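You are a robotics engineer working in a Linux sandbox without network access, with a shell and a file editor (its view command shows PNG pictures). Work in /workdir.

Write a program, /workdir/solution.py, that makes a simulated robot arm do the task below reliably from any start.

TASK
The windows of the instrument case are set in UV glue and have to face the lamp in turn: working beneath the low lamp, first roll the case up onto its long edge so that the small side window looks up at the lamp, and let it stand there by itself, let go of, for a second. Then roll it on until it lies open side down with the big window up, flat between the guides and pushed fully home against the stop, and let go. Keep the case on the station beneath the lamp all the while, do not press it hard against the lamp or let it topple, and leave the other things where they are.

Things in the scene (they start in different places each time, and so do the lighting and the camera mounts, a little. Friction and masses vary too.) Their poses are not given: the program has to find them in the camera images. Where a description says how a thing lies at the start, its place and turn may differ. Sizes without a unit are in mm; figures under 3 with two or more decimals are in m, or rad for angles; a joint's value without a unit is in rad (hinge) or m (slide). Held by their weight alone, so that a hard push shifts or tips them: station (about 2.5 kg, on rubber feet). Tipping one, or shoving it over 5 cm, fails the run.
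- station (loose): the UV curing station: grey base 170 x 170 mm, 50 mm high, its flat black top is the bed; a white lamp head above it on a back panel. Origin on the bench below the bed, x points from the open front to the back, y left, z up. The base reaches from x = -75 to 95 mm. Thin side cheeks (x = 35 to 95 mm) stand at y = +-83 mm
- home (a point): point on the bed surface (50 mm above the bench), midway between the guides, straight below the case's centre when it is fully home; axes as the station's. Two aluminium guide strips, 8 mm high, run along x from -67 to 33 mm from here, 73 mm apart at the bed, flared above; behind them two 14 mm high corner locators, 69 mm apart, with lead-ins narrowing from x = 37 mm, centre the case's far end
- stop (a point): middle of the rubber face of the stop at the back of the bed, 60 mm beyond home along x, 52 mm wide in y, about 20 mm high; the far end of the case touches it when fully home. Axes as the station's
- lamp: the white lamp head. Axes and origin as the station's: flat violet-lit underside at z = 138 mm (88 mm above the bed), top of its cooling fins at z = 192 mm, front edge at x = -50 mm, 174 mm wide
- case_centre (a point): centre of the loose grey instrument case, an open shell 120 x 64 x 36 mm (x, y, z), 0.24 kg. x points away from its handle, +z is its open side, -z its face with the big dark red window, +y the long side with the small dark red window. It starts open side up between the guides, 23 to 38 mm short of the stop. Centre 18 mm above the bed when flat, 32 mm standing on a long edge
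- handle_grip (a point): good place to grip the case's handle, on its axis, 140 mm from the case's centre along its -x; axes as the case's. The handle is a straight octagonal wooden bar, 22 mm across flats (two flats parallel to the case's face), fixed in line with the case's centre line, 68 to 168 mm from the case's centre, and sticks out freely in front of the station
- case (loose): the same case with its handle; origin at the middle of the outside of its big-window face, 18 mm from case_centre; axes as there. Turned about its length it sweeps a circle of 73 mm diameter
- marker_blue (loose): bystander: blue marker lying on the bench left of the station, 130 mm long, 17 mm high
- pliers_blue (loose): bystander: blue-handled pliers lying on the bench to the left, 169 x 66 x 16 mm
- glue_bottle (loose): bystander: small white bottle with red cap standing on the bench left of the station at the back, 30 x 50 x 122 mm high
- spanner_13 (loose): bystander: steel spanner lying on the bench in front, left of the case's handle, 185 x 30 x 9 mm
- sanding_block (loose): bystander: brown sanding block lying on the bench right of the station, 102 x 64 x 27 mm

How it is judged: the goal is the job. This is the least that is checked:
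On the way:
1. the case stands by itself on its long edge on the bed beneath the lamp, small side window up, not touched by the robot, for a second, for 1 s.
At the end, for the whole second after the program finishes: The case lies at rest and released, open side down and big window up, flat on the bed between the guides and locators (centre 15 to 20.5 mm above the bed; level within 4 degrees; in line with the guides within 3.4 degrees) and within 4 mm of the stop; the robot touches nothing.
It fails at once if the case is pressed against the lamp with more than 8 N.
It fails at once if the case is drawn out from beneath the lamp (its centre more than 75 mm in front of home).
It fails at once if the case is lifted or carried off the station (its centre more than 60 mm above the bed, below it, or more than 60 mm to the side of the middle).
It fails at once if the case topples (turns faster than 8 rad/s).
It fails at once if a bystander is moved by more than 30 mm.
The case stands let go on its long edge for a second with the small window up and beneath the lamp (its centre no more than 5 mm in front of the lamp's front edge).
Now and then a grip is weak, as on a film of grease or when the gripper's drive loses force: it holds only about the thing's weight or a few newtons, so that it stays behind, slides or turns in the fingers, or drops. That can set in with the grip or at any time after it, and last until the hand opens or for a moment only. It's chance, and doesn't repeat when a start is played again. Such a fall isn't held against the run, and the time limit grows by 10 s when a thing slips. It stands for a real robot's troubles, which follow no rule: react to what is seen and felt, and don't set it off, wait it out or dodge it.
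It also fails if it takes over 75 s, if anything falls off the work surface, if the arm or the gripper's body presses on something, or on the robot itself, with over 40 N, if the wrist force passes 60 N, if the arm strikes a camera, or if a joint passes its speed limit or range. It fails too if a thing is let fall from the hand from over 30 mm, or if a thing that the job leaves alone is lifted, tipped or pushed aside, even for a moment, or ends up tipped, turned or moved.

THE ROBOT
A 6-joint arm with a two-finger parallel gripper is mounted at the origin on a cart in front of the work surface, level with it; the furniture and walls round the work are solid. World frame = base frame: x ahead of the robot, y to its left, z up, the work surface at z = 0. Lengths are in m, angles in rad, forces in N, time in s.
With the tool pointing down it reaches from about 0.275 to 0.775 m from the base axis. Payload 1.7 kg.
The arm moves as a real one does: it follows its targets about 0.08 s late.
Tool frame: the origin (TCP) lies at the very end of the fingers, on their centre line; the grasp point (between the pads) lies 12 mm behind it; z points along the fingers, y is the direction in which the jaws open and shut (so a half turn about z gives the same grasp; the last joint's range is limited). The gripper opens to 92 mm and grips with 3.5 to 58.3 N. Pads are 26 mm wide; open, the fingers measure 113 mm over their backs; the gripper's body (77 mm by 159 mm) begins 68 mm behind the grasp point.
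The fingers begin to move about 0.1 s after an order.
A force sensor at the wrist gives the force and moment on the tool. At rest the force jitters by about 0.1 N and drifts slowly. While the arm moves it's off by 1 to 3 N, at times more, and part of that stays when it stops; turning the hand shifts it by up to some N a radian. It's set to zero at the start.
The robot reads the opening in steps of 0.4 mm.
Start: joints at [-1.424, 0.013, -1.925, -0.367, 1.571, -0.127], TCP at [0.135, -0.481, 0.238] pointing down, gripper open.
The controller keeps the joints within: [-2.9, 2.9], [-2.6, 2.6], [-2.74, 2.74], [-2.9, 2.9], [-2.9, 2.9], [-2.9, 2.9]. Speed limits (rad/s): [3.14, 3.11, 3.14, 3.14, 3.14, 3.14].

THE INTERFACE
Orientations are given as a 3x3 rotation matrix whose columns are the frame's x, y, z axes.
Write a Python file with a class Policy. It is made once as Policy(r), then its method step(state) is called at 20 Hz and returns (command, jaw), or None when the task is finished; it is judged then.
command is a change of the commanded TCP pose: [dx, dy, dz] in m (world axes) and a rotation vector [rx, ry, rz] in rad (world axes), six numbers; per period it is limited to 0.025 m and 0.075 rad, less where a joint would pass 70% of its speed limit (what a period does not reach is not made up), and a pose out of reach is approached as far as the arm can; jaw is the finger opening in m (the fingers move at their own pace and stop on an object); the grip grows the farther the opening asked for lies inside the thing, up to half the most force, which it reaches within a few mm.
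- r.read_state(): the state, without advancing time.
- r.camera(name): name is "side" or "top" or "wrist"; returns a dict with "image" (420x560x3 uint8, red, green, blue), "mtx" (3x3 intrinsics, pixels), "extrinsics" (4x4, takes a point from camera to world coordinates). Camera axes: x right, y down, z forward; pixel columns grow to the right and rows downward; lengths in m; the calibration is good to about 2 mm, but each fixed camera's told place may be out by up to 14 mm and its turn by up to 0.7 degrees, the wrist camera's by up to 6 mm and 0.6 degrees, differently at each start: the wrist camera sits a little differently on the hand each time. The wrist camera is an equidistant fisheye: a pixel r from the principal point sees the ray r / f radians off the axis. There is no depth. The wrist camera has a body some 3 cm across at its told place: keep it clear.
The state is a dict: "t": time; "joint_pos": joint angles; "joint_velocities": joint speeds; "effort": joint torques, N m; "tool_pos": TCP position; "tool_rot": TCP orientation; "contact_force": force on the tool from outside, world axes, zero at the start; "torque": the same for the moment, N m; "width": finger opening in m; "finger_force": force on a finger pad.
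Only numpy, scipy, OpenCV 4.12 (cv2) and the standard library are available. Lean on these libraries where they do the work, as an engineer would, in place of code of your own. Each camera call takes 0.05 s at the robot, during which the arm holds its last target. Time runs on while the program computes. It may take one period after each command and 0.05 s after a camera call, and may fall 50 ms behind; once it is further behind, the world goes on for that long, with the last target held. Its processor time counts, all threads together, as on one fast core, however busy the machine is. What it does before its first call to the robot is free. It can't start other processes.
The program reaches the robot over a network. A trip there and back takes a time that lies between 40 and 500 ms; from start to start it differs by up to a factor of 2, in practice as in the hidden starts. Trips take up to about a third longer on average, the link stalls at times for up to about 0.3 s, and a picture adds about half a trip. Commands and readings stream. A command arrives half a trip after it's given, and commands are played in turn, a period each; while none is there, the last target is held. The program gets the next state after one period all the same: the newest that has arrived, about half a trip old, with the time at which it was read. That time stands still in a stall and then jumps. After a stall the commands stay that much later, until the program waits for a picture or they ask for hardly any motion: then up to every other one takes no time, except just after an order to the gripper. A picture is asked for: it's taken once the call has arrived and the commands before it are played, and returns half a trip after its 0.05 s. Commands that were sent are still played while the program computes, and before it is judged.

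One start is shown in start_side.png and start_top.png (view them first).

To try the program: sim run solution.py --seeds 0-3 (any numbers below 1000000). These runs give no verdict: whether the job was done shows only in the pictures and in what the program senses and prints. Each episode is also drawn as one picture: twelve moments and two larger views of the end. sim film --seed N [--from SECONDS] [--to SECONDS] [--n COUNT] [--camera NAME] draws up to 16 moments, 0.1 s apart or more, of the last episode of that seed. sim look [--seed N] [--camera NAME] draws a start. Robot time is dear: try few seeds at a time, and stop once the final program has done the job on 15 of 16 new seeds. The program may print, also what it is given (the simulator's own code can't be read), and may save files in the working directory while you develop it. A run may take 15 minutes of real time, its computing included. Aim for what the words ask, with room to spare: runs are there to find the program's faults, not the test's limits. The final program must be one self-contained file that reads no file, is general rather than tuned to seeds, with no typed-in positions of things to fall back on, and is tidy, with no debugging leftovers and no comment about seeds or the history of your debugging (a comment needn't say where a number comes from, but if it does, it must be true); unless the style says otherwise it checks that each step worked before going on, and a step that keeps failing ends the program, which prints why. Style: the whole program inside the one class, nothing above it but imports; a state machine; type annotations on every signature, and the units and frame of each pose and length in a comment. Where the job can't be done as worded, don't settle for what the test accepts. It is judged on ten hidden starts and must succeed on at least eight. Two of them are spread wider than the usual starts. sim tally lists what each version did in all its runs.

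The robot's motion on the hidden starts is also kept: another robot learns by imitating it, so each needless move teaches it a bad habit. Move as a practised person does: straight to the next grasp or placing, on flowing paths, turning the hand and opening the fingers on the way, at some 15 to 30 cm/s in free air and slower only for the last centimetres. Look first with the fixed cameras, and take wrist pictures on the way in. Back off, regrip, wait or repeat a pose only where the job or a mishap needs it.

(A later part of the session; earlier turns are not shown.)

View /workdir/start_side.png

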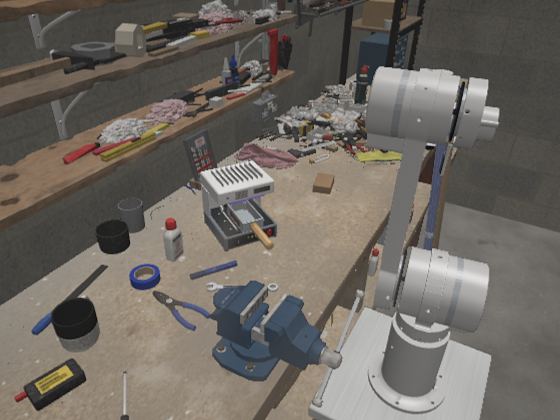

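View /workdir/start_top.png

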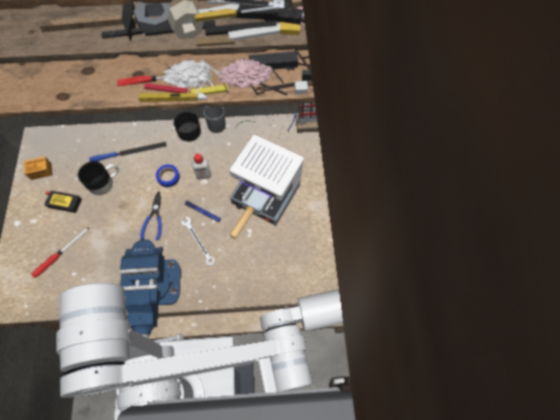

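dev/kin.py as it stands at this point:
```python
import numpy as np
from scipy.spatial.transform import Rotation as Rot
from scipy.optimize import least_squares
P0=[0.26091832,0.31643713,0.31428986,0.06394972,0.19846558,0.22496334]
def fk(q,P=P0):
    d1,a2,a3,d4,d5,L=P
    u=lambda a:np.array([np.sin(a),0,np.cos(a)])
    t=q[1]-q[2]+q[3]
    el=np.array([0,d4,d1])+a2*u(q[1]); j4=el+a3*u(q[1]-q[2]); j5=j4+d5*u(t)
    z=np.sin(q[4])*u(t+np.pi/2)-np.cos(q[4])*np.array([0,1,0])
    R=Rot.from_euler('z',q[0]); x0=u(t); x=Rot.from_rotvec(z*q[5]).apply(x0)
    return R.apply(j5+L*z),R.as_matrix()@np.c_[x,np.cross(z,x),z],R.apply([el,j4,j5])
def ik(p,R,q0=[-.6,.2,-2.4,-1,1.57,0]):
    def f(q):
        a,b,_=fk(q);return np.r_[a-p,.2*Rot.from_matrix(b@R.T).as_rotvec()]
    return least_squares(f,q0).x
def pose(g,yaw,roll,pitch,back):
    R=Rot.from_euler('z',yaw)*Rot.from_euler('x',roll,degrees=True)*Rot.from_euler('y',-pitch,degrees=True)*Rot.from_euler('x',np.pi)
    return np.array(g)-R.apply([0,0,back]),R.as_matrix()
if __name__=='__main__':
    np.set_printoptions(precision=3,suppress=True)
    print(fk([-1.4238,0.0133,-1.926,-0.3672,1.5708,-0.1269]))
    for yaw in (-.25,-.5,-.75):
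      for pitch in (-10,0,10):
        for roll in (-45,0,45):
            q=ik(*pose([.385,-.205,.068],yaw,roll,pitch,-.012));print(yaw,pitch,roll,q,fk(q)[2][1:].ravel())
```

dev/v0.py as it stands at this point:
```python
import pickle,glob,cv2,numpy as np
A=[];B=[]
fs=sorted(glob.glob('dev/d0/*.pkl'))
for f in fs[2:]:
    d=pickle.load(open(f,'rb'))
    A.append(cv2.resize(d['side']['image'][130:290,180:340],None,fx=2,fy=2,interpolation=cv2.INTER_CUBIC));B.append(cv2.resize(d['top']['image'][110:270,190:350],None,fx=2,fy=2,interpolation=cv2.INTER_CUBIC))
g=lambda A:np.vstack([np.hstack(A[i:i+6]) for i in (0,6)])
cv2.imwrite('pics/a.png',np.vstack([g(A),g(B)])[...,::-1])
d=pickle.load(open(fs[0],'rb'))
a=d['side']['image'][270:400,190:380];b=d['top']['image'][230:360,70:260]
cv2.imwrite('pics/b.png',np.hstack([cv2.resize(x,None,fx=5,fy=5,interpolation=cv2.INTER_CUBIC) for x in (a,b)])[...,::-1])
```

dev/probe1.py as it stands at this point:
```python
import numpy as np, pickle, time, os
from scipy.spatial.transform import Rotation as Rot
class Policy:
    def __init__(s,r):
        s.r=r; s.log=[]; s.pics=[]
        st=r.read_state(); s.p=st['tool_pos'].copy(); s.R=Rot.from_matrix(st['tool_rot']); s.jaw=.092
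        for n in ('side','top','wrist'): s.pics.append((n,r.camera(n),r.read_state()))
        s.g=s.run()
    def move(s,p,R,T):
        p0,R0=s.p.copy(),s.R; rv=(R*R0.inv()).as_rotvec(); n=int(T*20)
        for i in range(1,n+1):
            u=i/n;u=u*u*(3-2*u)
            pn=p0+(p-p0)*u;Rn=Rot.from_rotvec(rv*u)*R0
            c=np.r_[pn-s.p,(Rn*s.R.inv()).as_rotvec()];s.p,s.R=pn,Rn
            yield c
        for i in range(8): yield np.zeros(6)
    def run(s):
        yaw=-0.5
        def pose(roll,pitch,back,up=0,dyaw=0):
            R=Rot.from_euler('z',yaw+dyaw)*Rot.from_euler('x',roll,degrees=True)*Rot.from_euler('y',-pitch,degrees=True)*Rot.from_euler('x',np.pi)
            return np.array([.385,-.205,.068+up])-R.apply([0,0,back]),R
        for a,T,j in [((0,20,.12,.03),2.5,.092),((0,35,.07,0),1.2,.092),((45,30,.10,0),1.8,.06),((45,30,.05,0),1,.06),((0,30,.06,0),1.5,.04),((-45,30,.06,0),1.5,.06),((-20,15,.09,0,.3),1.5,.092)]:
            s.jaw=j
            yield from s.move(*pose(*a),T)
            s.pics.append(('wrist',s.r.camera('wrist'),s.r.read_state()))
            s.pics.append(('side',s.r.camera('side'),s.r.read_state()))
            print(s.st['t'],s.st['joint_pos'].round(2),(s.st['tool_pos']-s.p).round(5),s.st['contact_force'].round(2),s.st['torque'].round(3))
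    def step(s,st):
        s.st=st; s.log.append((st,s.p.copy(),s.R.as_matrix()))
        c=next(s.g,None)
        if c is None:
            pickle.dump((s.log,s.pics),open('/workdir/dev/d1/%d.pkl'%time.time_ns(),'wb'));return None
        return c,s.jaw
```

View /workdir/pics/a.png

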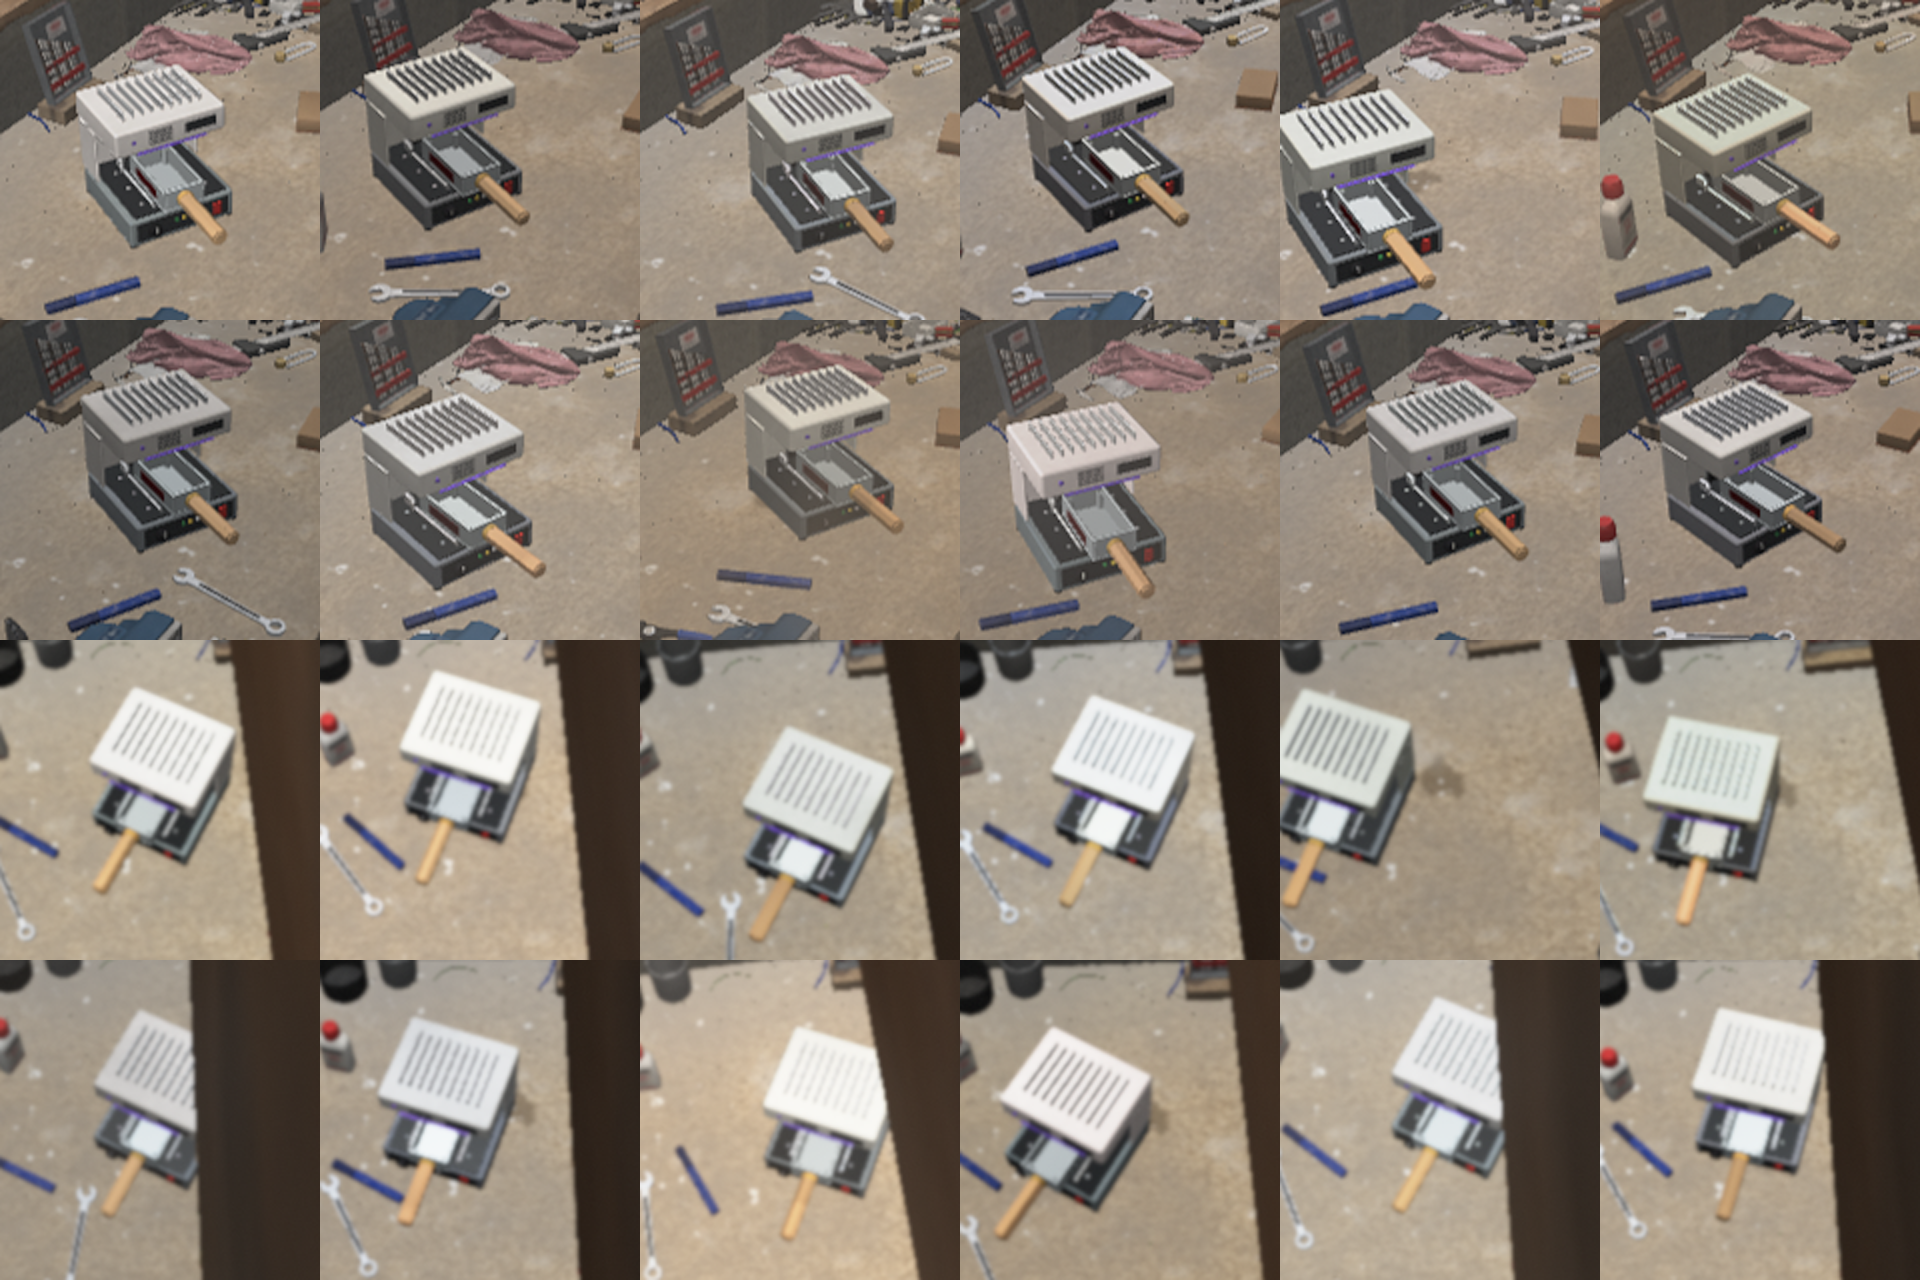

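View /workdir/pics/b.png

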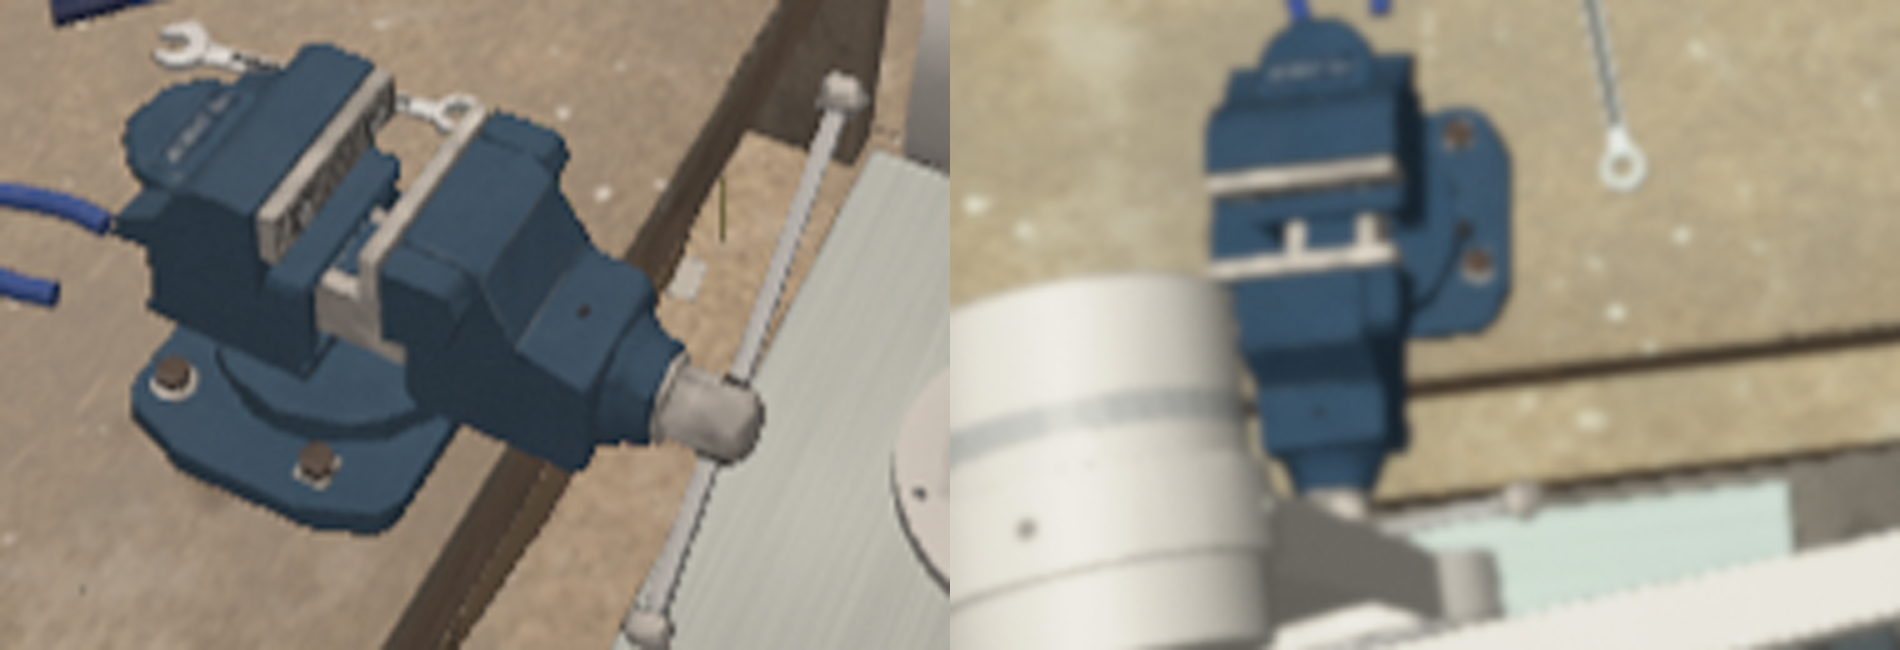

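```bash
cd /workdir; cat > dev/tri.py <<'E'
import pickle,glob,cv2,numpy as np
d=pickle.load(open(sorted(glob.glob('dev/d0/*.pkl'))[0],'rb'))
P=[d[n]['mtx']@np.linalg.inv(d[n]['extrinsics'])[:3] for n in('side','top')]
for a,b in [((267,284.4),(159,262)),((242.4,313),(121.6,267)),((285.6,291.6),(159,280.4)),((358.4,288.4),(184,329.4)),((306.6,332.4),(144,312.4))]:
    X=cv2.triangulatePoints(*P,np.array(a,float),np.array(b,float))[:,0];print((X[:3]/X[3]).round(3))
E
python3 dev/tri.py
python3 - <<'E'
s=open('/workdir/dev/probe1.py').read()
a=s.index('for a,T,j in');b=s.index('\n',a)
s=s[:a]+"for a,T,j in [((-20,0,.10,.02),2.2,.092),((-45,0,.08,.01),1.0,.06),((-45,0,.03,.01),.8,.06),((0,10,.04,.01),1.2,.04),((45,0,.03,.01),1.2,.06),((45,8,.08,.01,-.2),.8,.092)]:"+s[b:]
s=s.replace("            print(s.st","            pickle.dump((s.log,s.pics),open('/workdir/dev/d1/a.pkl','wb'))\n            print(s.st").replace("pickle.dump((s.log,s.pics),open('/workdir/dev/d1/%d.pkl'%time.time_ns(),'wb'));","")
open('/workdir/dev/probe1.py','w').write(s)
E
sim run dev/probe1.py --seeds 0
```

```text
[0.31  0.039 0.144]
[0.308 0.138 0.149]
[0.262 0.04  0.144]
[ 0.126 -0.025  0.159]
[0.189 0.09  0.108]
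seed 0: ran (13.14 s)
  peaks (forces smoothed over 0.04 s; joint_speed as a share of its limit): {'wrist_N': 0.65, 'joint_speed': 0.37}
  printed:
    3.0167 [-0.38 -0.04 -2.2  -0.55  1.22  0.12] [ 1.0e-05 -1.1e-04  8.7e-04] [-1.02 -0.49 -0.04] [ 0.198 -0.078  0.006]
    4.7167 [-0.16  0.21 -2.11 -0.43  0.84  0.46] [-3.0e-05 -1.9e-04 -2.5e-04] [-1.01 -0.3  -0.34] [ 0.417 -0.199 -0.019]
    6.2167 [-0.23  0.29 -2.22 -0.68  0.82  0.37] [4.90e-04 2.00e-05 1.19e-03] [-0.88 -0.44 -0.29] [ 0.409 -0.218 -0.009]
    8.1167 [-0.65  0.09 -2.52 -1.21  1.6  -0.15] [-0.00046 -0.00035 -0.00031] [-0.79  0.12 -0.11] [0.05  0.121 0.007]
    10.0083 [-1.02  0.21 -2.15 -0.33  2.23 -0.68] [ 0.00053 -0.00014  0.00148] [-1.1  -0.08  0.08] [-0.397  0.233  0.015]
    11.5083 [-1.17 -0.02 -2.42 -0.57  2.33 -0.51] [-0.00021 -0.00017  0.0002 ] [-0.74  0.02 -0.13] [-0.295  0.38   0.018]
seed 0 drawn, picture: /workdir/pics/film_16_0.png
1 run
```

```bash
cd /workdir; cat > dev/v1.py <<'E'
import pickle,glob,cv2,numpy as np,sys
sys.path.insert(0,'dev')
from kin import *
log,pics=pickle.load(open('dev/d1/a.pkl','rb'))
W=[c['image'] for n,c,s in pics if n=='wrist'][1:];S=[c['image'] for n,c,s in pics if n=='side'][1:]
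cv2.imwrite('pics/a.png',np.vstack([np.hstack(W[:3]),np.hstack(W[3:]),np.hstack(S[1:2]+S[2:3]+S[4:5])])[...,::-1])
cv2.imwrite('pics/b.png',cv2.resize(W[1],None,fx=3,fy=3,interpolation=cv2.INTER_CUBIC)[...,::-1])
r=least_squares(lambda P:np.concatenate([fk(s['joint_pos'],P)[0]-s['tool_pos'] for s,_,_ in log[::3]]),P0);print(r.x,abs(r.fun).max())
print(max(abs(fk(s['joint_pos'])[1]-s['tool_rot']).max() for s,_,_ in log))
np.set_printoptions(precision=2,suppress=True,linewidth=200)
for s,p,R in log[40:130]: print(round(s['t'],3),(s['tool_pos']-p)*1e3,np.degrees(Rot.from_matrix(s['tool_rot']@R.T).as_rotvec()),s['contact_force'],s['torque'],s['width'])
for n,c,s in pics:
    if n=='wrist':
        T=np.eye(4);T[:3,:3]=s['tool_rot'];T[:3,3]=s['tool_pos'];print((np.linalg.inv(T)@c['extrinsics'])[:3,3]*1e3)
E
python3 dev/v1.py
```

View /workdir/pics/a.png

View /workdir/pics/b.png

```text
[0.25958 0.31561 0.31352 0.06324 0.19934 0.22401] 1.5948908860252686e-12
5.551115123125783e-16
2.417 [-10.85 -11.74   4.54] [ 0.36 -1.03 -1.63] [-0.3   0.45 -0.12] [ 0.21 -0.1   0.  ] 0.092015
2.467 [-9.1  -9.73  4.17] [ 0.28 -0.92 -1.33] [-0.72  0.53 -0.11] [ 0.21 -0.09  0.  ] 0.092015
2.517 [-7.25 -7.59  3.73] [ 0.2  -0.8  -1.02] [-1.46 -0.33 -0.65] [ 0.21 -0.1  -0.  ] 0.092015
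2.567 [-5.32 -5.39  3.12] [ 0.12 -0.65 -0.71] [-0.64 -0.13  0.24] [ 0.23 -0.1   0.  ] 0.092015
2.617 [-3.21 -3.15  2.45] [ 0.04 -0.47 -0.39] [-0.7  -0.05 -0.48] [ 0.24 -0.11 -0.  ] 0.092015
2.667 [-1.39 -1.27  1.77] [-0.02 -0.32 -0.11] [-0.55  0.18 -0.5 ] [ 0.22 -0.11  0.01] 0.092015
2.717 [-0.34 -0.32  1.3 ] [-0.05 -0.21  0.03] [-0.45  0.77 -0.94] [ 0.22 -0.11 -0.  ] 0.092015
2.767 [-0.04 -0.02  0.91] [-0.06 -0.14  0.07] [-0.5   0.3  -0.66] [ 0.21 -0.09 -0.  ] 0.092015
2.817 [-0.09 -0.05  0.77] [-0.06 -0.12  0.06] [-0.86 -0.24 -0.4 ] [ 0.2  -0.08 -0.01] 0.092015
2.867 [-0.12 -0.1   0.77] [-0.06 -0.11  0.04] [-1.01 -0.3  -0.26] [ 0.2  -0.09 -0.01] 0.092015
2.917 [-0.14 -0.04  0.73] [-0.06 -0.1   0.05] [-0.86 -0.19 -0.37] [ 0.2  -0.08 -0.  ] 0.092015
2.967 [-0.08 -0.11  0.86] [-0.06 -0.11  0.04] [-0.86 -0.13 -0.08] [ 0.2  -0.08  0.  ] 0.092015
3.017 [ 0.01 -0.11  0.87] [-0.06 -0.11  0.04] [-1.02 -0.49 -0.04] [ 0.2  -0.08  0.01] 0.092015
3.367 [-0.03 -0.28  0.82] [ 0.12 -0.14  0.03] [-0.85 -0.35 -0.25] [ 0.2  -0.09  0.  ] 0.092015
3.417 [-0.24 -0.7   1.8 ] [ 0.57 -0.39  0.03] [-0.94 -0.16 -0.18] [ 0.2  -0.09  0.  ] 0.092015
3.467 [-0.71 -1.65  3.34] [ 1.19 -0.74 -0.03] [-1.04 -0.33 -0.09] [ 0.2  -0.08 -0.01] 0.092015
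3.517 [-1.28 -2.72  5.08] [ 1.82 -1.12 -0.1 ] [-0.78 -0.16 -0.26] [ 0.17 -0.08  0.  ] 0.088935
3.567 [-1.83 -3.45  6.54] [ 2.43 -1.43 -0.13] [-1.03 -1.41  0.03] [ 0.18 -0.07 -0.  ] 0.07930999999999999
3.617 [-2.34 -3.84  7.51] [ 2.98 -1.66 -0.14] [-1.45 -0.69 -0.98] [ 0.2  -0.08 -0.02] 0.068145
3.667 [-2.67 -4.08  8.23] [ 3.44 -1.86 -0.13] [-1.42 -0.56 -0.38] [ 0.21 -0.08 -0.  ] 0.06275499999999999
3.717 [-2.86 -4.29  8.85] [ 3.81 -2.03 -0.11] [-1.41 -0.79  0.05] [ 0.23 -0.1  -0.01] 0.060829999999999995
3.767 [-2.93 -4.47  9.35] [ 4.08 -2.18 -0.1 ] [-0.77 -0.75  0.29] [ 0.24 -0.11 -0.  ] 0.060445
3.817 [-2.65 -4.64  9.92] [ 4.24 -2.36 -0.08] [ 0.27 -0.32 -0.35] [ 0.26 -0.12 -0.01] 0.060059999999999995
3.867 [-2.26 -4.76 10.38] [ 4.3  -2.51 -0.07] [-0.03 -0.01 -0.27] [ 0.26 -0.13 -0.01] 0.060059999999999995
3.917 [-2.22 -4.66 10.3 ] [ 4.31 -2.51 -0.05] [-0.36 -0.15 -1.2 ] [ 0.3  -0.14 -0.  ] 0.060059999999999995
3.967 [-2.23 -4.48  9.94] [ 4.24 -2.43 -0.04] [-1.28 -0.27 -0.65] [ 0.32 -0.15 -0.01] 0.060059999999999995
4.017 [-2.16 -4.21  9.35] [ 4.08 -2.31 -0.03] [-1.29  0.93  0.47] [ 0.34 -0.17 -0.02] 0.060059999999999995
4.067 [-2.04 -3.84  8.6 ] [ 3.82 -2.14 -0.01] [-0.8  -0.78  1.12] [ 0.35 -0.17 -0.02] 0.060059999999999995
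4.117 [-1.87 -3.45  7.66] [ 3.48 -1.92  0.  ] [-0.28 -1.15 -0.13] [ 0.36 -0.19 -0.02] 0.060059999999999995
4.167 [-1.61 -2.96  6.56] [ 3.04 -1.66  0.02] [-0.92 -1.6  -0.33] [ 0.4  -0.2  -0.01] 0.060059999999999995
4.217 [-1.31 -2.42  5.26] [ 2.51 -1.34  0.04] [-0.61 -1.13  0.24] [ 0.4  -0.2  -0.01] 0.060059999999999995
4.267 [-0.99 -1.78  3.75] [ 1.9  -0.98  0.05] [-0.38 -0.99 -0.05] [ 0.42 -0.21 -0.01] 0.060059999999999995
4.317 [-0.55 -1.05  2.06] [ 1.2  -0.57  0.07] [-0.65 -0.1  -0.68] [ 0.43 -0.21 -0.01] 0.060059999999999995
4.367 [-0.22 -0.43  0.57] [ 0.58 -0.2   0.09] [-1.49  0.13 -1.26] [ 0.43 -0.21 -0.02] 0.060059999999999995
4.417 [ 0.02 -0.06 -0.21] [ 0.22 -0.01  0.09] [-1.43  0.12 -0.79] [ 0.44 -0.22 -0.02] 0.060059999999999995
4.467 [ 0.06 -0.04 -0.34] [0.06 0.04 0.08] [-0.95  0.1  -0.95] [ 0.42 -0.22 -0.01] 0.060059999999999995
4.517 [ 0.11 -0.16 -0.2 ] [-0.    0.02  0.06] [-0.93 -0.25 -0.47] [ 0.41 -0.2  -0.01] 0.060059999999999995
4.567 [ 0.03 -0.18 -0.2 ] [-0.02  0.03  0.05] [-0.84 -0.3  -0.36] [ 0.41 -0.21 -0.02] 0.060059999999999995
4.617 [-0.02 -0.21 -0.22] [-0.02  0.03  0.04] [-1.02 -0.41 -0.41] [ 0.42 -0.21 -0.01] 0.060059999999999995
4.667 [-0.03 -0.19 -0.26] [-0.02  0.04  0.04] [-1.01 -0.47 -0.47] [ 0.42 -0.21 -0.01] 0.060059999999999995
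4.717 [-0.03 -0.19 -0.25] [-0.02  0.04  0.05] [-1.01 -0.3  -0.34] [ 0.42 -0.2  -0.02] 0.060059999999999995
5.067 [0.19 0.16 0.46] [-0.02  0.01  0.05] [-0.92 -0.5  -0.61] [ 0.41 -0.21 -0.01] 0.060059999999999995
5.117 [0.76 1.12 1.73] [-0.03 -0.01  0.04] [-1.2  -0.32 -0.36] [ 0.4  -0.2  -0.01] 0.060059999999999995
5.167 [1.61 2.66 3.53] [-0.03 -0.02  0.05] [-1.11 -0.6  -0.48] [ 0.41 -0.21 -0.02] 0.060059999999999995
5.217 [2.95 4.51 5.97] [-0.07 -0.09  0.07] [-0.66 -0.78 -0.38] [ 0.41 -0.2  -0.02] 0.060059999999999995
5.267 [4.92 6.32 8.93] [-0.1  -0.32  0.2 ] [-0.31 -0.67  0.01] [ 0.41 -0.21 -0.01] 0.060059999999999995
5.317 [ 6.19  7.46 11.23] [-0.14 -0.52  0.26] [-0.23 -0.09 -0.62] [ 0.41 -0.2  -0.01] 0.060059999999999995
5.367 [ 6.47  8.17 12.14] [-0.14 -0.54  0.26] [-1.13 -0.1   0.19] [ 0.41 -0.19 -0.01] 0.060059999999999995
5.417 [ 6.28  8.64 12.26] [-0.13 -0.47  0.24] [-1.23  0.49 -1.31] [ 0.42 -0.2  -0.02] 0.060059999999999995
5.467 [ 6.09  8.87 12.12] [-0.11 -0.4   0.23] [-1.54 -0.45 -0.23] [ 0.42 -0.2  -0.02] 0.060059999999999995
5.517 [ 5.93  8.84 11.85] [-0.11 -0.37  0.22] [-1.7  -1.04  0.8 ] [ 0.41 -0.21 -0.02] 0.060059999999999995
5.567 [ 5.71  8.53 11.42] [-0.11 -0.35  0.21] [-1.44 -0.89  0.44] [ 0.42 -0.21 -0.02] 0.060059999999999995
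5.617 [ 5.37  8.02 10.72] [-0.11 -0.34  0.2 ] [-1.4   0.34 -0.09] [ 0.41 -0.2  -0.02] 0.060059999999999995
5.667 [4.85 7.23 9.71] [-0.1  -0.32  0.19] [-0.12 -0.18  0.37] [ 0.41 -0.22 -0.  ] 0.060059999999999995
5.717 [4.17 6.22 8.4 ] [-0.1  -0.29  0.18] [-0.52 -1.61  0.34] [ 0.42 -0.21 -0.  ] 0.060059999999999995
5.767 [3.36 4.96 6.77] [-0.1  -0.26  0.17] [-0.3  -0.92 -0.16] [ 0.42 -0.2  -0.02] 0.060059999999999995
5.817 [2.4  3.44 4.87] [-0.09 -0.23  0.16] [-0.91 -0.82 -0.21] [ 0.42 -0.2  -0.01] 0.060059999999999995
5.867 [1.49 2.   3.04] [-0.08 -0.19  0.15] [-0.73 -1.03 -0.39] [ 0.42 -0.21 -0.01] 0.060059999999999995
5.917 [0.78 1.05 1.73] [-0.06 -0.14  0.13] [-0.62 -0.68 -0.09] [ 0.41 -0.21 -0.02] 0.060059999999999995
5.967 [0.42 0.62 1.06] [-0.04 -0.09  0.11] [-0.52 -0.47 -0.08] [ 0.42 -0.21 -0.01] 0.060059999999999995
6.017 [0.44 0.38 1.03] [-0.05 -0.09  0.11] [-0.86 -0.18 -0.32] [ 0.42 -0.21 -0.  ] 0.060059999999999995
6.067 [0.5  0.29 1.1 ] [-0.05 -0.11  0.11] [-0.83 -0.09 -0.15] [ 0.41 -0.22 -0.01] 0.060059999999999995
6.117 [0.54 0.18 1.18] [-0.05 -0.13  0.1 ] [-0.89 -0.12 -0.37] [ 0.42 -0.21 -0.01] 0.060059999999999995
6.167 [0.51 0.1  1.18] [-0.06 -0.13  0.09] [-1.02 -0.21 -0.24] [ 0.42 -0.21 -0.02] 0.060059999999999995
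6.217 [0.49 0.02 1.19] [-0.05 -0.13  0.08] [-0.88 -0.44 -0.29] [ 0.41 -0.22 -0.01] 0.060059999999999995
6.567 [ 0.26 -0.14  0.52] [-0.21  0.09  0.02] [-0.87 -0.3  -0.4 ] [ 0.42 -0.21 -0.02] 0.060059999999999995
6.617 [0.53 0.05 0.27] [-0.72  0.53 -0.03] [-0.82  0.03 -0.43] [ 0.43 -0.21 -0.02] 0.060059999999999995
6.667 [ 0.99  0.16 -0.04] [-1.5   1.19 -0.06] [-0.3  -0.23 -0.3 ] [ 0.42 -0.21 -0.01] 0.060059999999999995
6.717 [ 1.5   0.71 -1.21] [-2.21  1.93 -0.12] [ 0.01 -0.29  0.19] [ 0.42 -0.22 -0.01] 0.056979999999999996
6.767 [ 1.68  1.24 -2.7 ] [-2.88  2.68 -0.19] [-0.71 -0.21 -0.97] [ 0.43 -0.21 -0.01] 0.04774
6.817 [ 1.66  1.7  -3.89] [-3.5   3.35 -0.25] [-0.56 -0.34 -0.88] [ 0.43 -0.2  -0.01] 0.042734999999999995
6.867 [ 1.66  2.05 -4.58] [-4.05  3.88 -0.32] [-0.46  0.08  0.6 ] [ 0.43 -0.2  -0.02] 0.04081
6.917 [ 1.77  2.33 -4.9 ] [-4.54  4.31 -0.38] [-1.87  0.19  0.53] [ 0.4  -0.19 -0.01] 0.040424999999999996
6.967 [ 1.91  2.55 -5.06] [-4.94  4.65 -0.44] [-0.7  -0.13 -0.14] [ 0.38 -0.16 -0.01] 0.04004
7.017 [ 1.98  2.7  -5.19] [-5.27  4.92 -0.49] [-0.94 -0.23  0.1 ] [ 0.36 -0.15 -0.01] 0.04004
7.067 [ 2.02  2.86 -5.32] [-5.51  5.12 -0.52] [-1.2  -0.21  0.36] [ 0.34 -0.13 -0.01] 0.04004
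7.117 [ 2.02  2.95 -5.41] [-5.66  5.26 -0.55] [-1.29  0.83  0.56] [ 0.32 -0.12 -0.01] 0.04004
7.167 [ 1.98  2.99 -5.47] [-5.74  5.33 -0.57] [-0.58  1.35  1.7 ] [ 0.3 -0.1 -0. ] 0.04004
7.217 [ 1.92  3.02 -5.47] [-5.73  5.33 -0.58] [-1.14  0.91 -0.49] [ 0.28 -0.07 -0.  ] 0.04004
7.267 [ 1.82  2.97 -5.42] [-5.65  5.26 -0.58] [-1.41  0.76 -0.55] [ 0.25 -0.05 -0.  ] 0.04004
7.317 [ 1.71  2.84 -5.27] [-5.48  5.11 -0.57] [-0.14  0.5  -0.02] [ 0.22 -0.03 -0.01] 0.04004
7.367 [ 1.55  2.68 -5.09] [-5.24  4.89 -0.56] [-0.21  0.05  0.13] [ 0.2 -0.  -0. ] 0.04004
7.417 [ 1.34  2.47 -4.88] [-4.91  4.61 -0.54] [-1.8   0.32  0.4 ] [ 0.16  0.02 -0.  ] 0.04004
7.467 [ 1.13  2.23 -4.59] [-4.51  4.25 -0.5 ] [-1.55  0.81 -0.23] [ 0.15  0.03 -0.  ] 0.04004
7.517 [ 0.85  1.88 -4.25] [-4.03  3.82 -0.48] [-0.69 -0.04 -0.2 ] [0.13 0.04 0.  ] 0.04004
7.567 [ 0.54  1.5  -3.87] [-3.47  3.32 -0.43] [-0.58  0.33 -0.96] [ 0.12  0.07 -0.  ] 0.04004
7.617 [ 0.18  1.08 -3.44] [-2.82  2.75 -0.39] [-1.01 -0.25 -0.76] [ 0.1   0.09 -0.  ] 0.04004
7.667 [-0.23  0.64 -3.03] [-2.09  2.12 -0.32] [-1.65 -0.11 -0.95] [ 0.08  0.1  -0.01] 0.04004
7.717 [-0.67  0.12 -2.53] [-1.29  1.41 -0.26] [-1.06  0.21 -0.49] [0.06 0.11 0.01] 0.04004
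7.767 [-1.09 -0.35 -2.1 ] [-0.58  0.8  -0.21] [-1.28  0.06 -0.12] [0.05 0.11 0.  ] 0.04004
[  66.63    9.94 -161.45]
[  66.61   10.04 -161.82]
[  66.68    9.93 -161.59]
[  66.68   10.11 -161.92]
[  66.64    9.97 -161.41]
[  66.8     9.49 -161.81]
[  66.66    9.95 -161.58]
```

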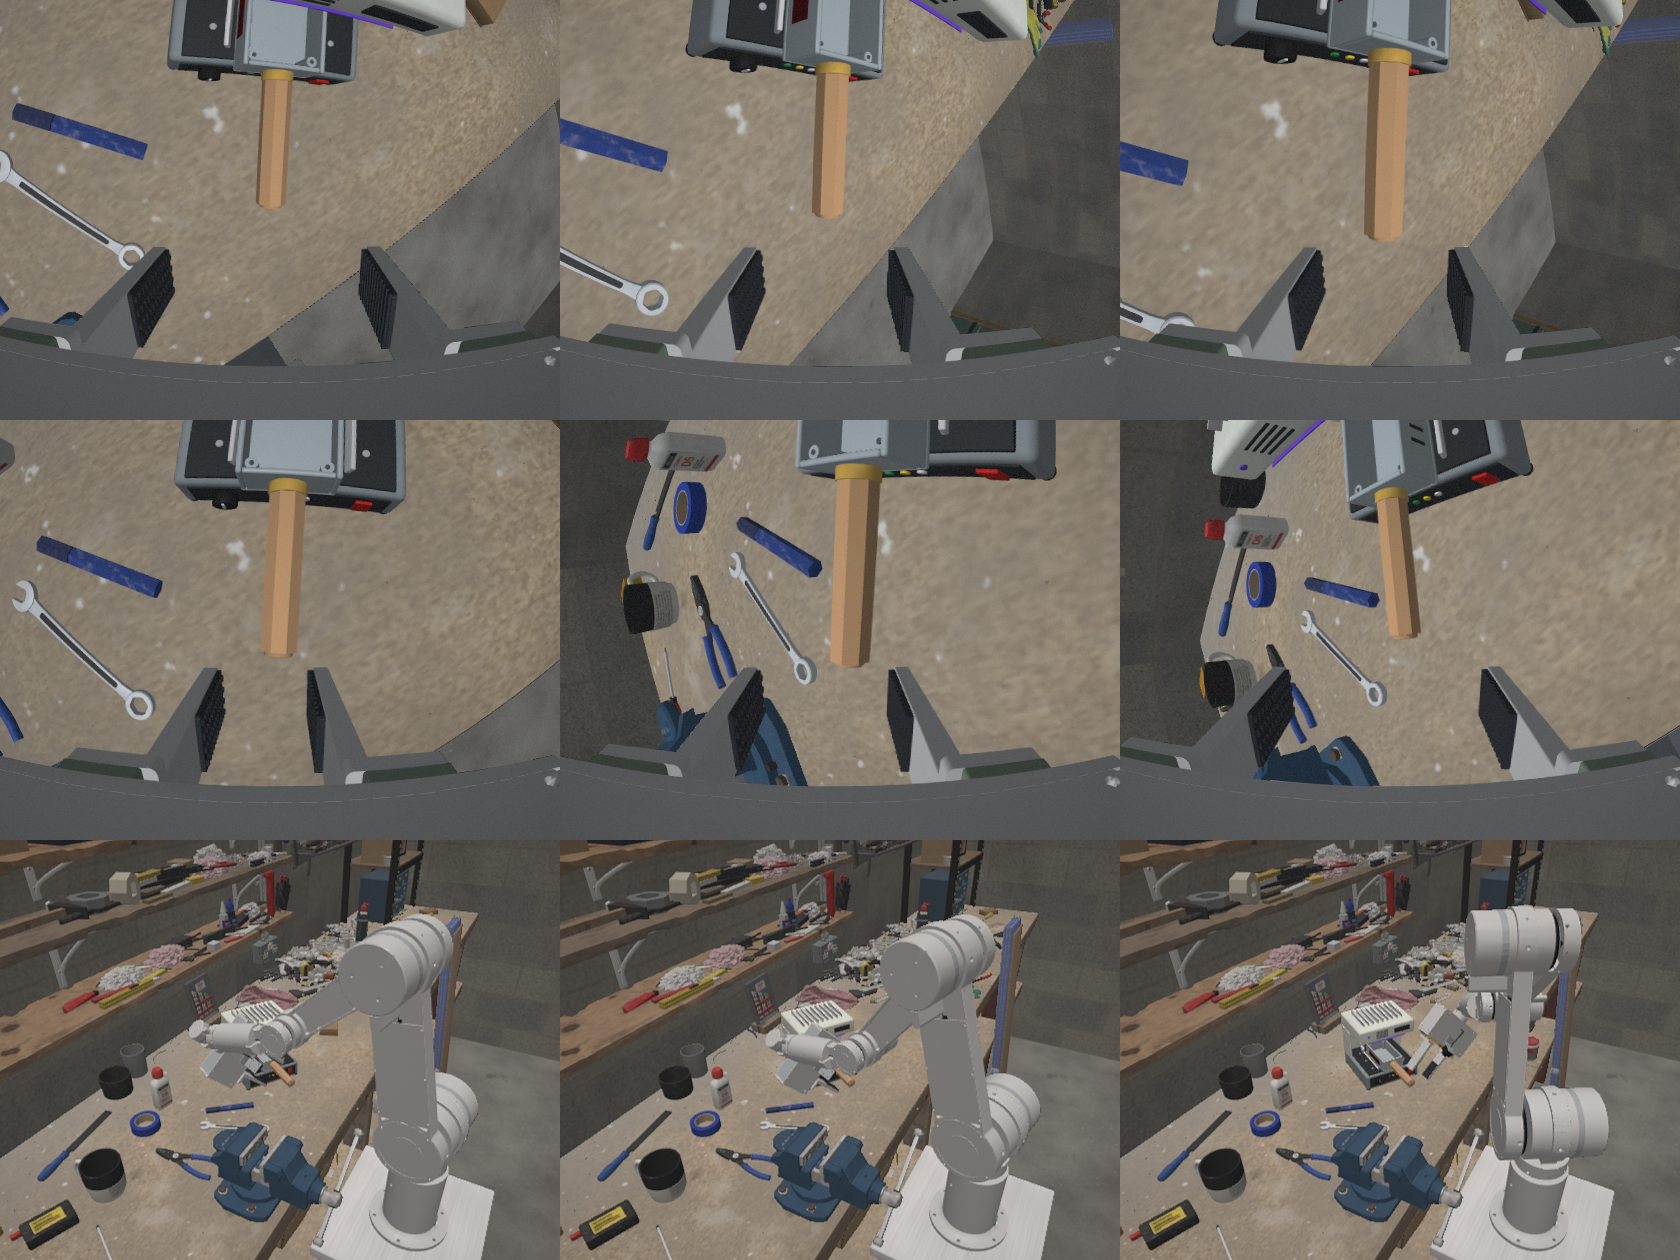

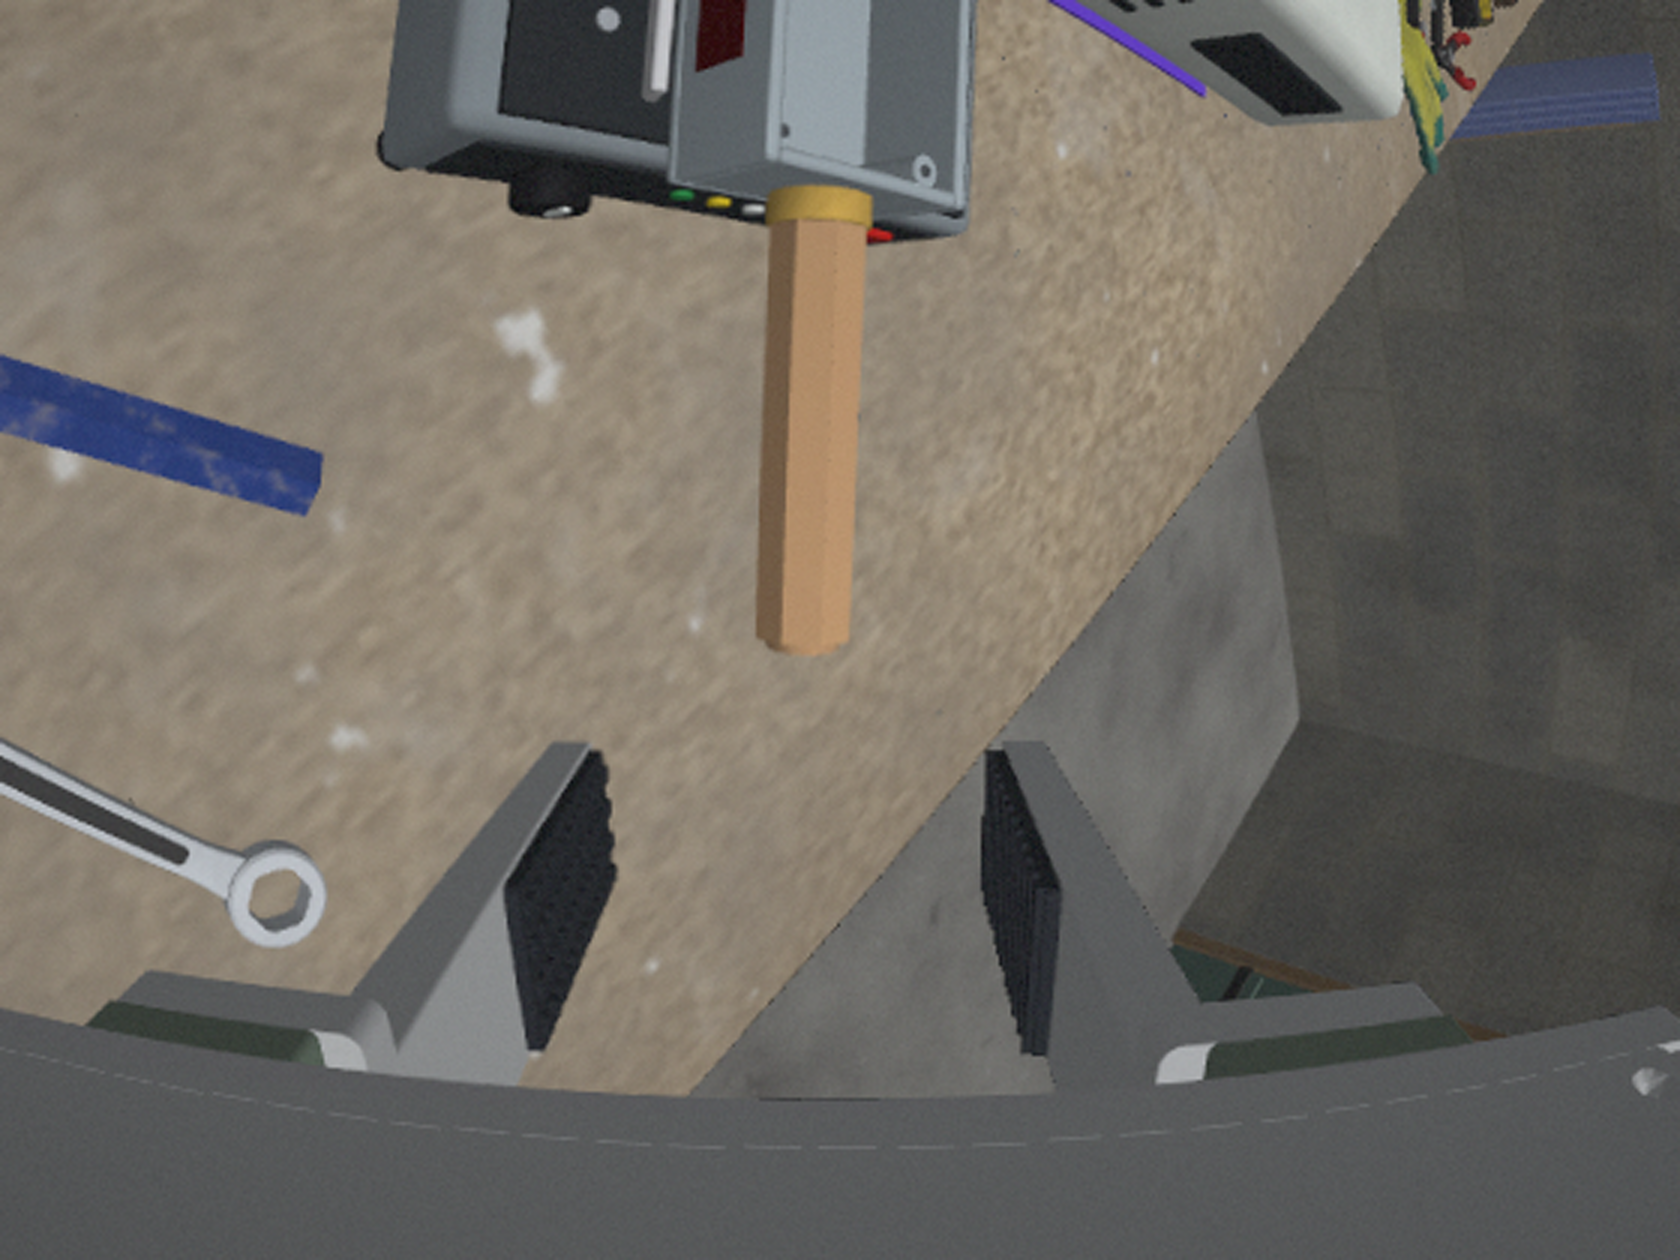

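```bash
cd /workdir; cat > dev/v2.py <<'E'
import pickle,cv2,numpy as np
log,pics=pickle.load(open('dev/d1/a.pkl','rb'))
W=[c['image'] for n,c,s in pics if n=='wrist'][1:]
def z(i,x0,y0,w=320,h=130,k=5):
    a=cv2.resize(W[i][y0:y0+h,x0:x0+w],None,fx=k,fy=k,interpolation=cv2.INTER_CUBIC)
    a=(255*(a/255.)**.7).astype(np.uint8)
    return a
cv2.imwrite('pics/a.png',np.vstack([z(0,150,0,h=100),z(3,130,0,h=110),z(4,200,0,h=80),z(5,80,0,h=110)])[...,::-1])
E
python3 dev/v2.py
```

View /workdir/pics/a.png

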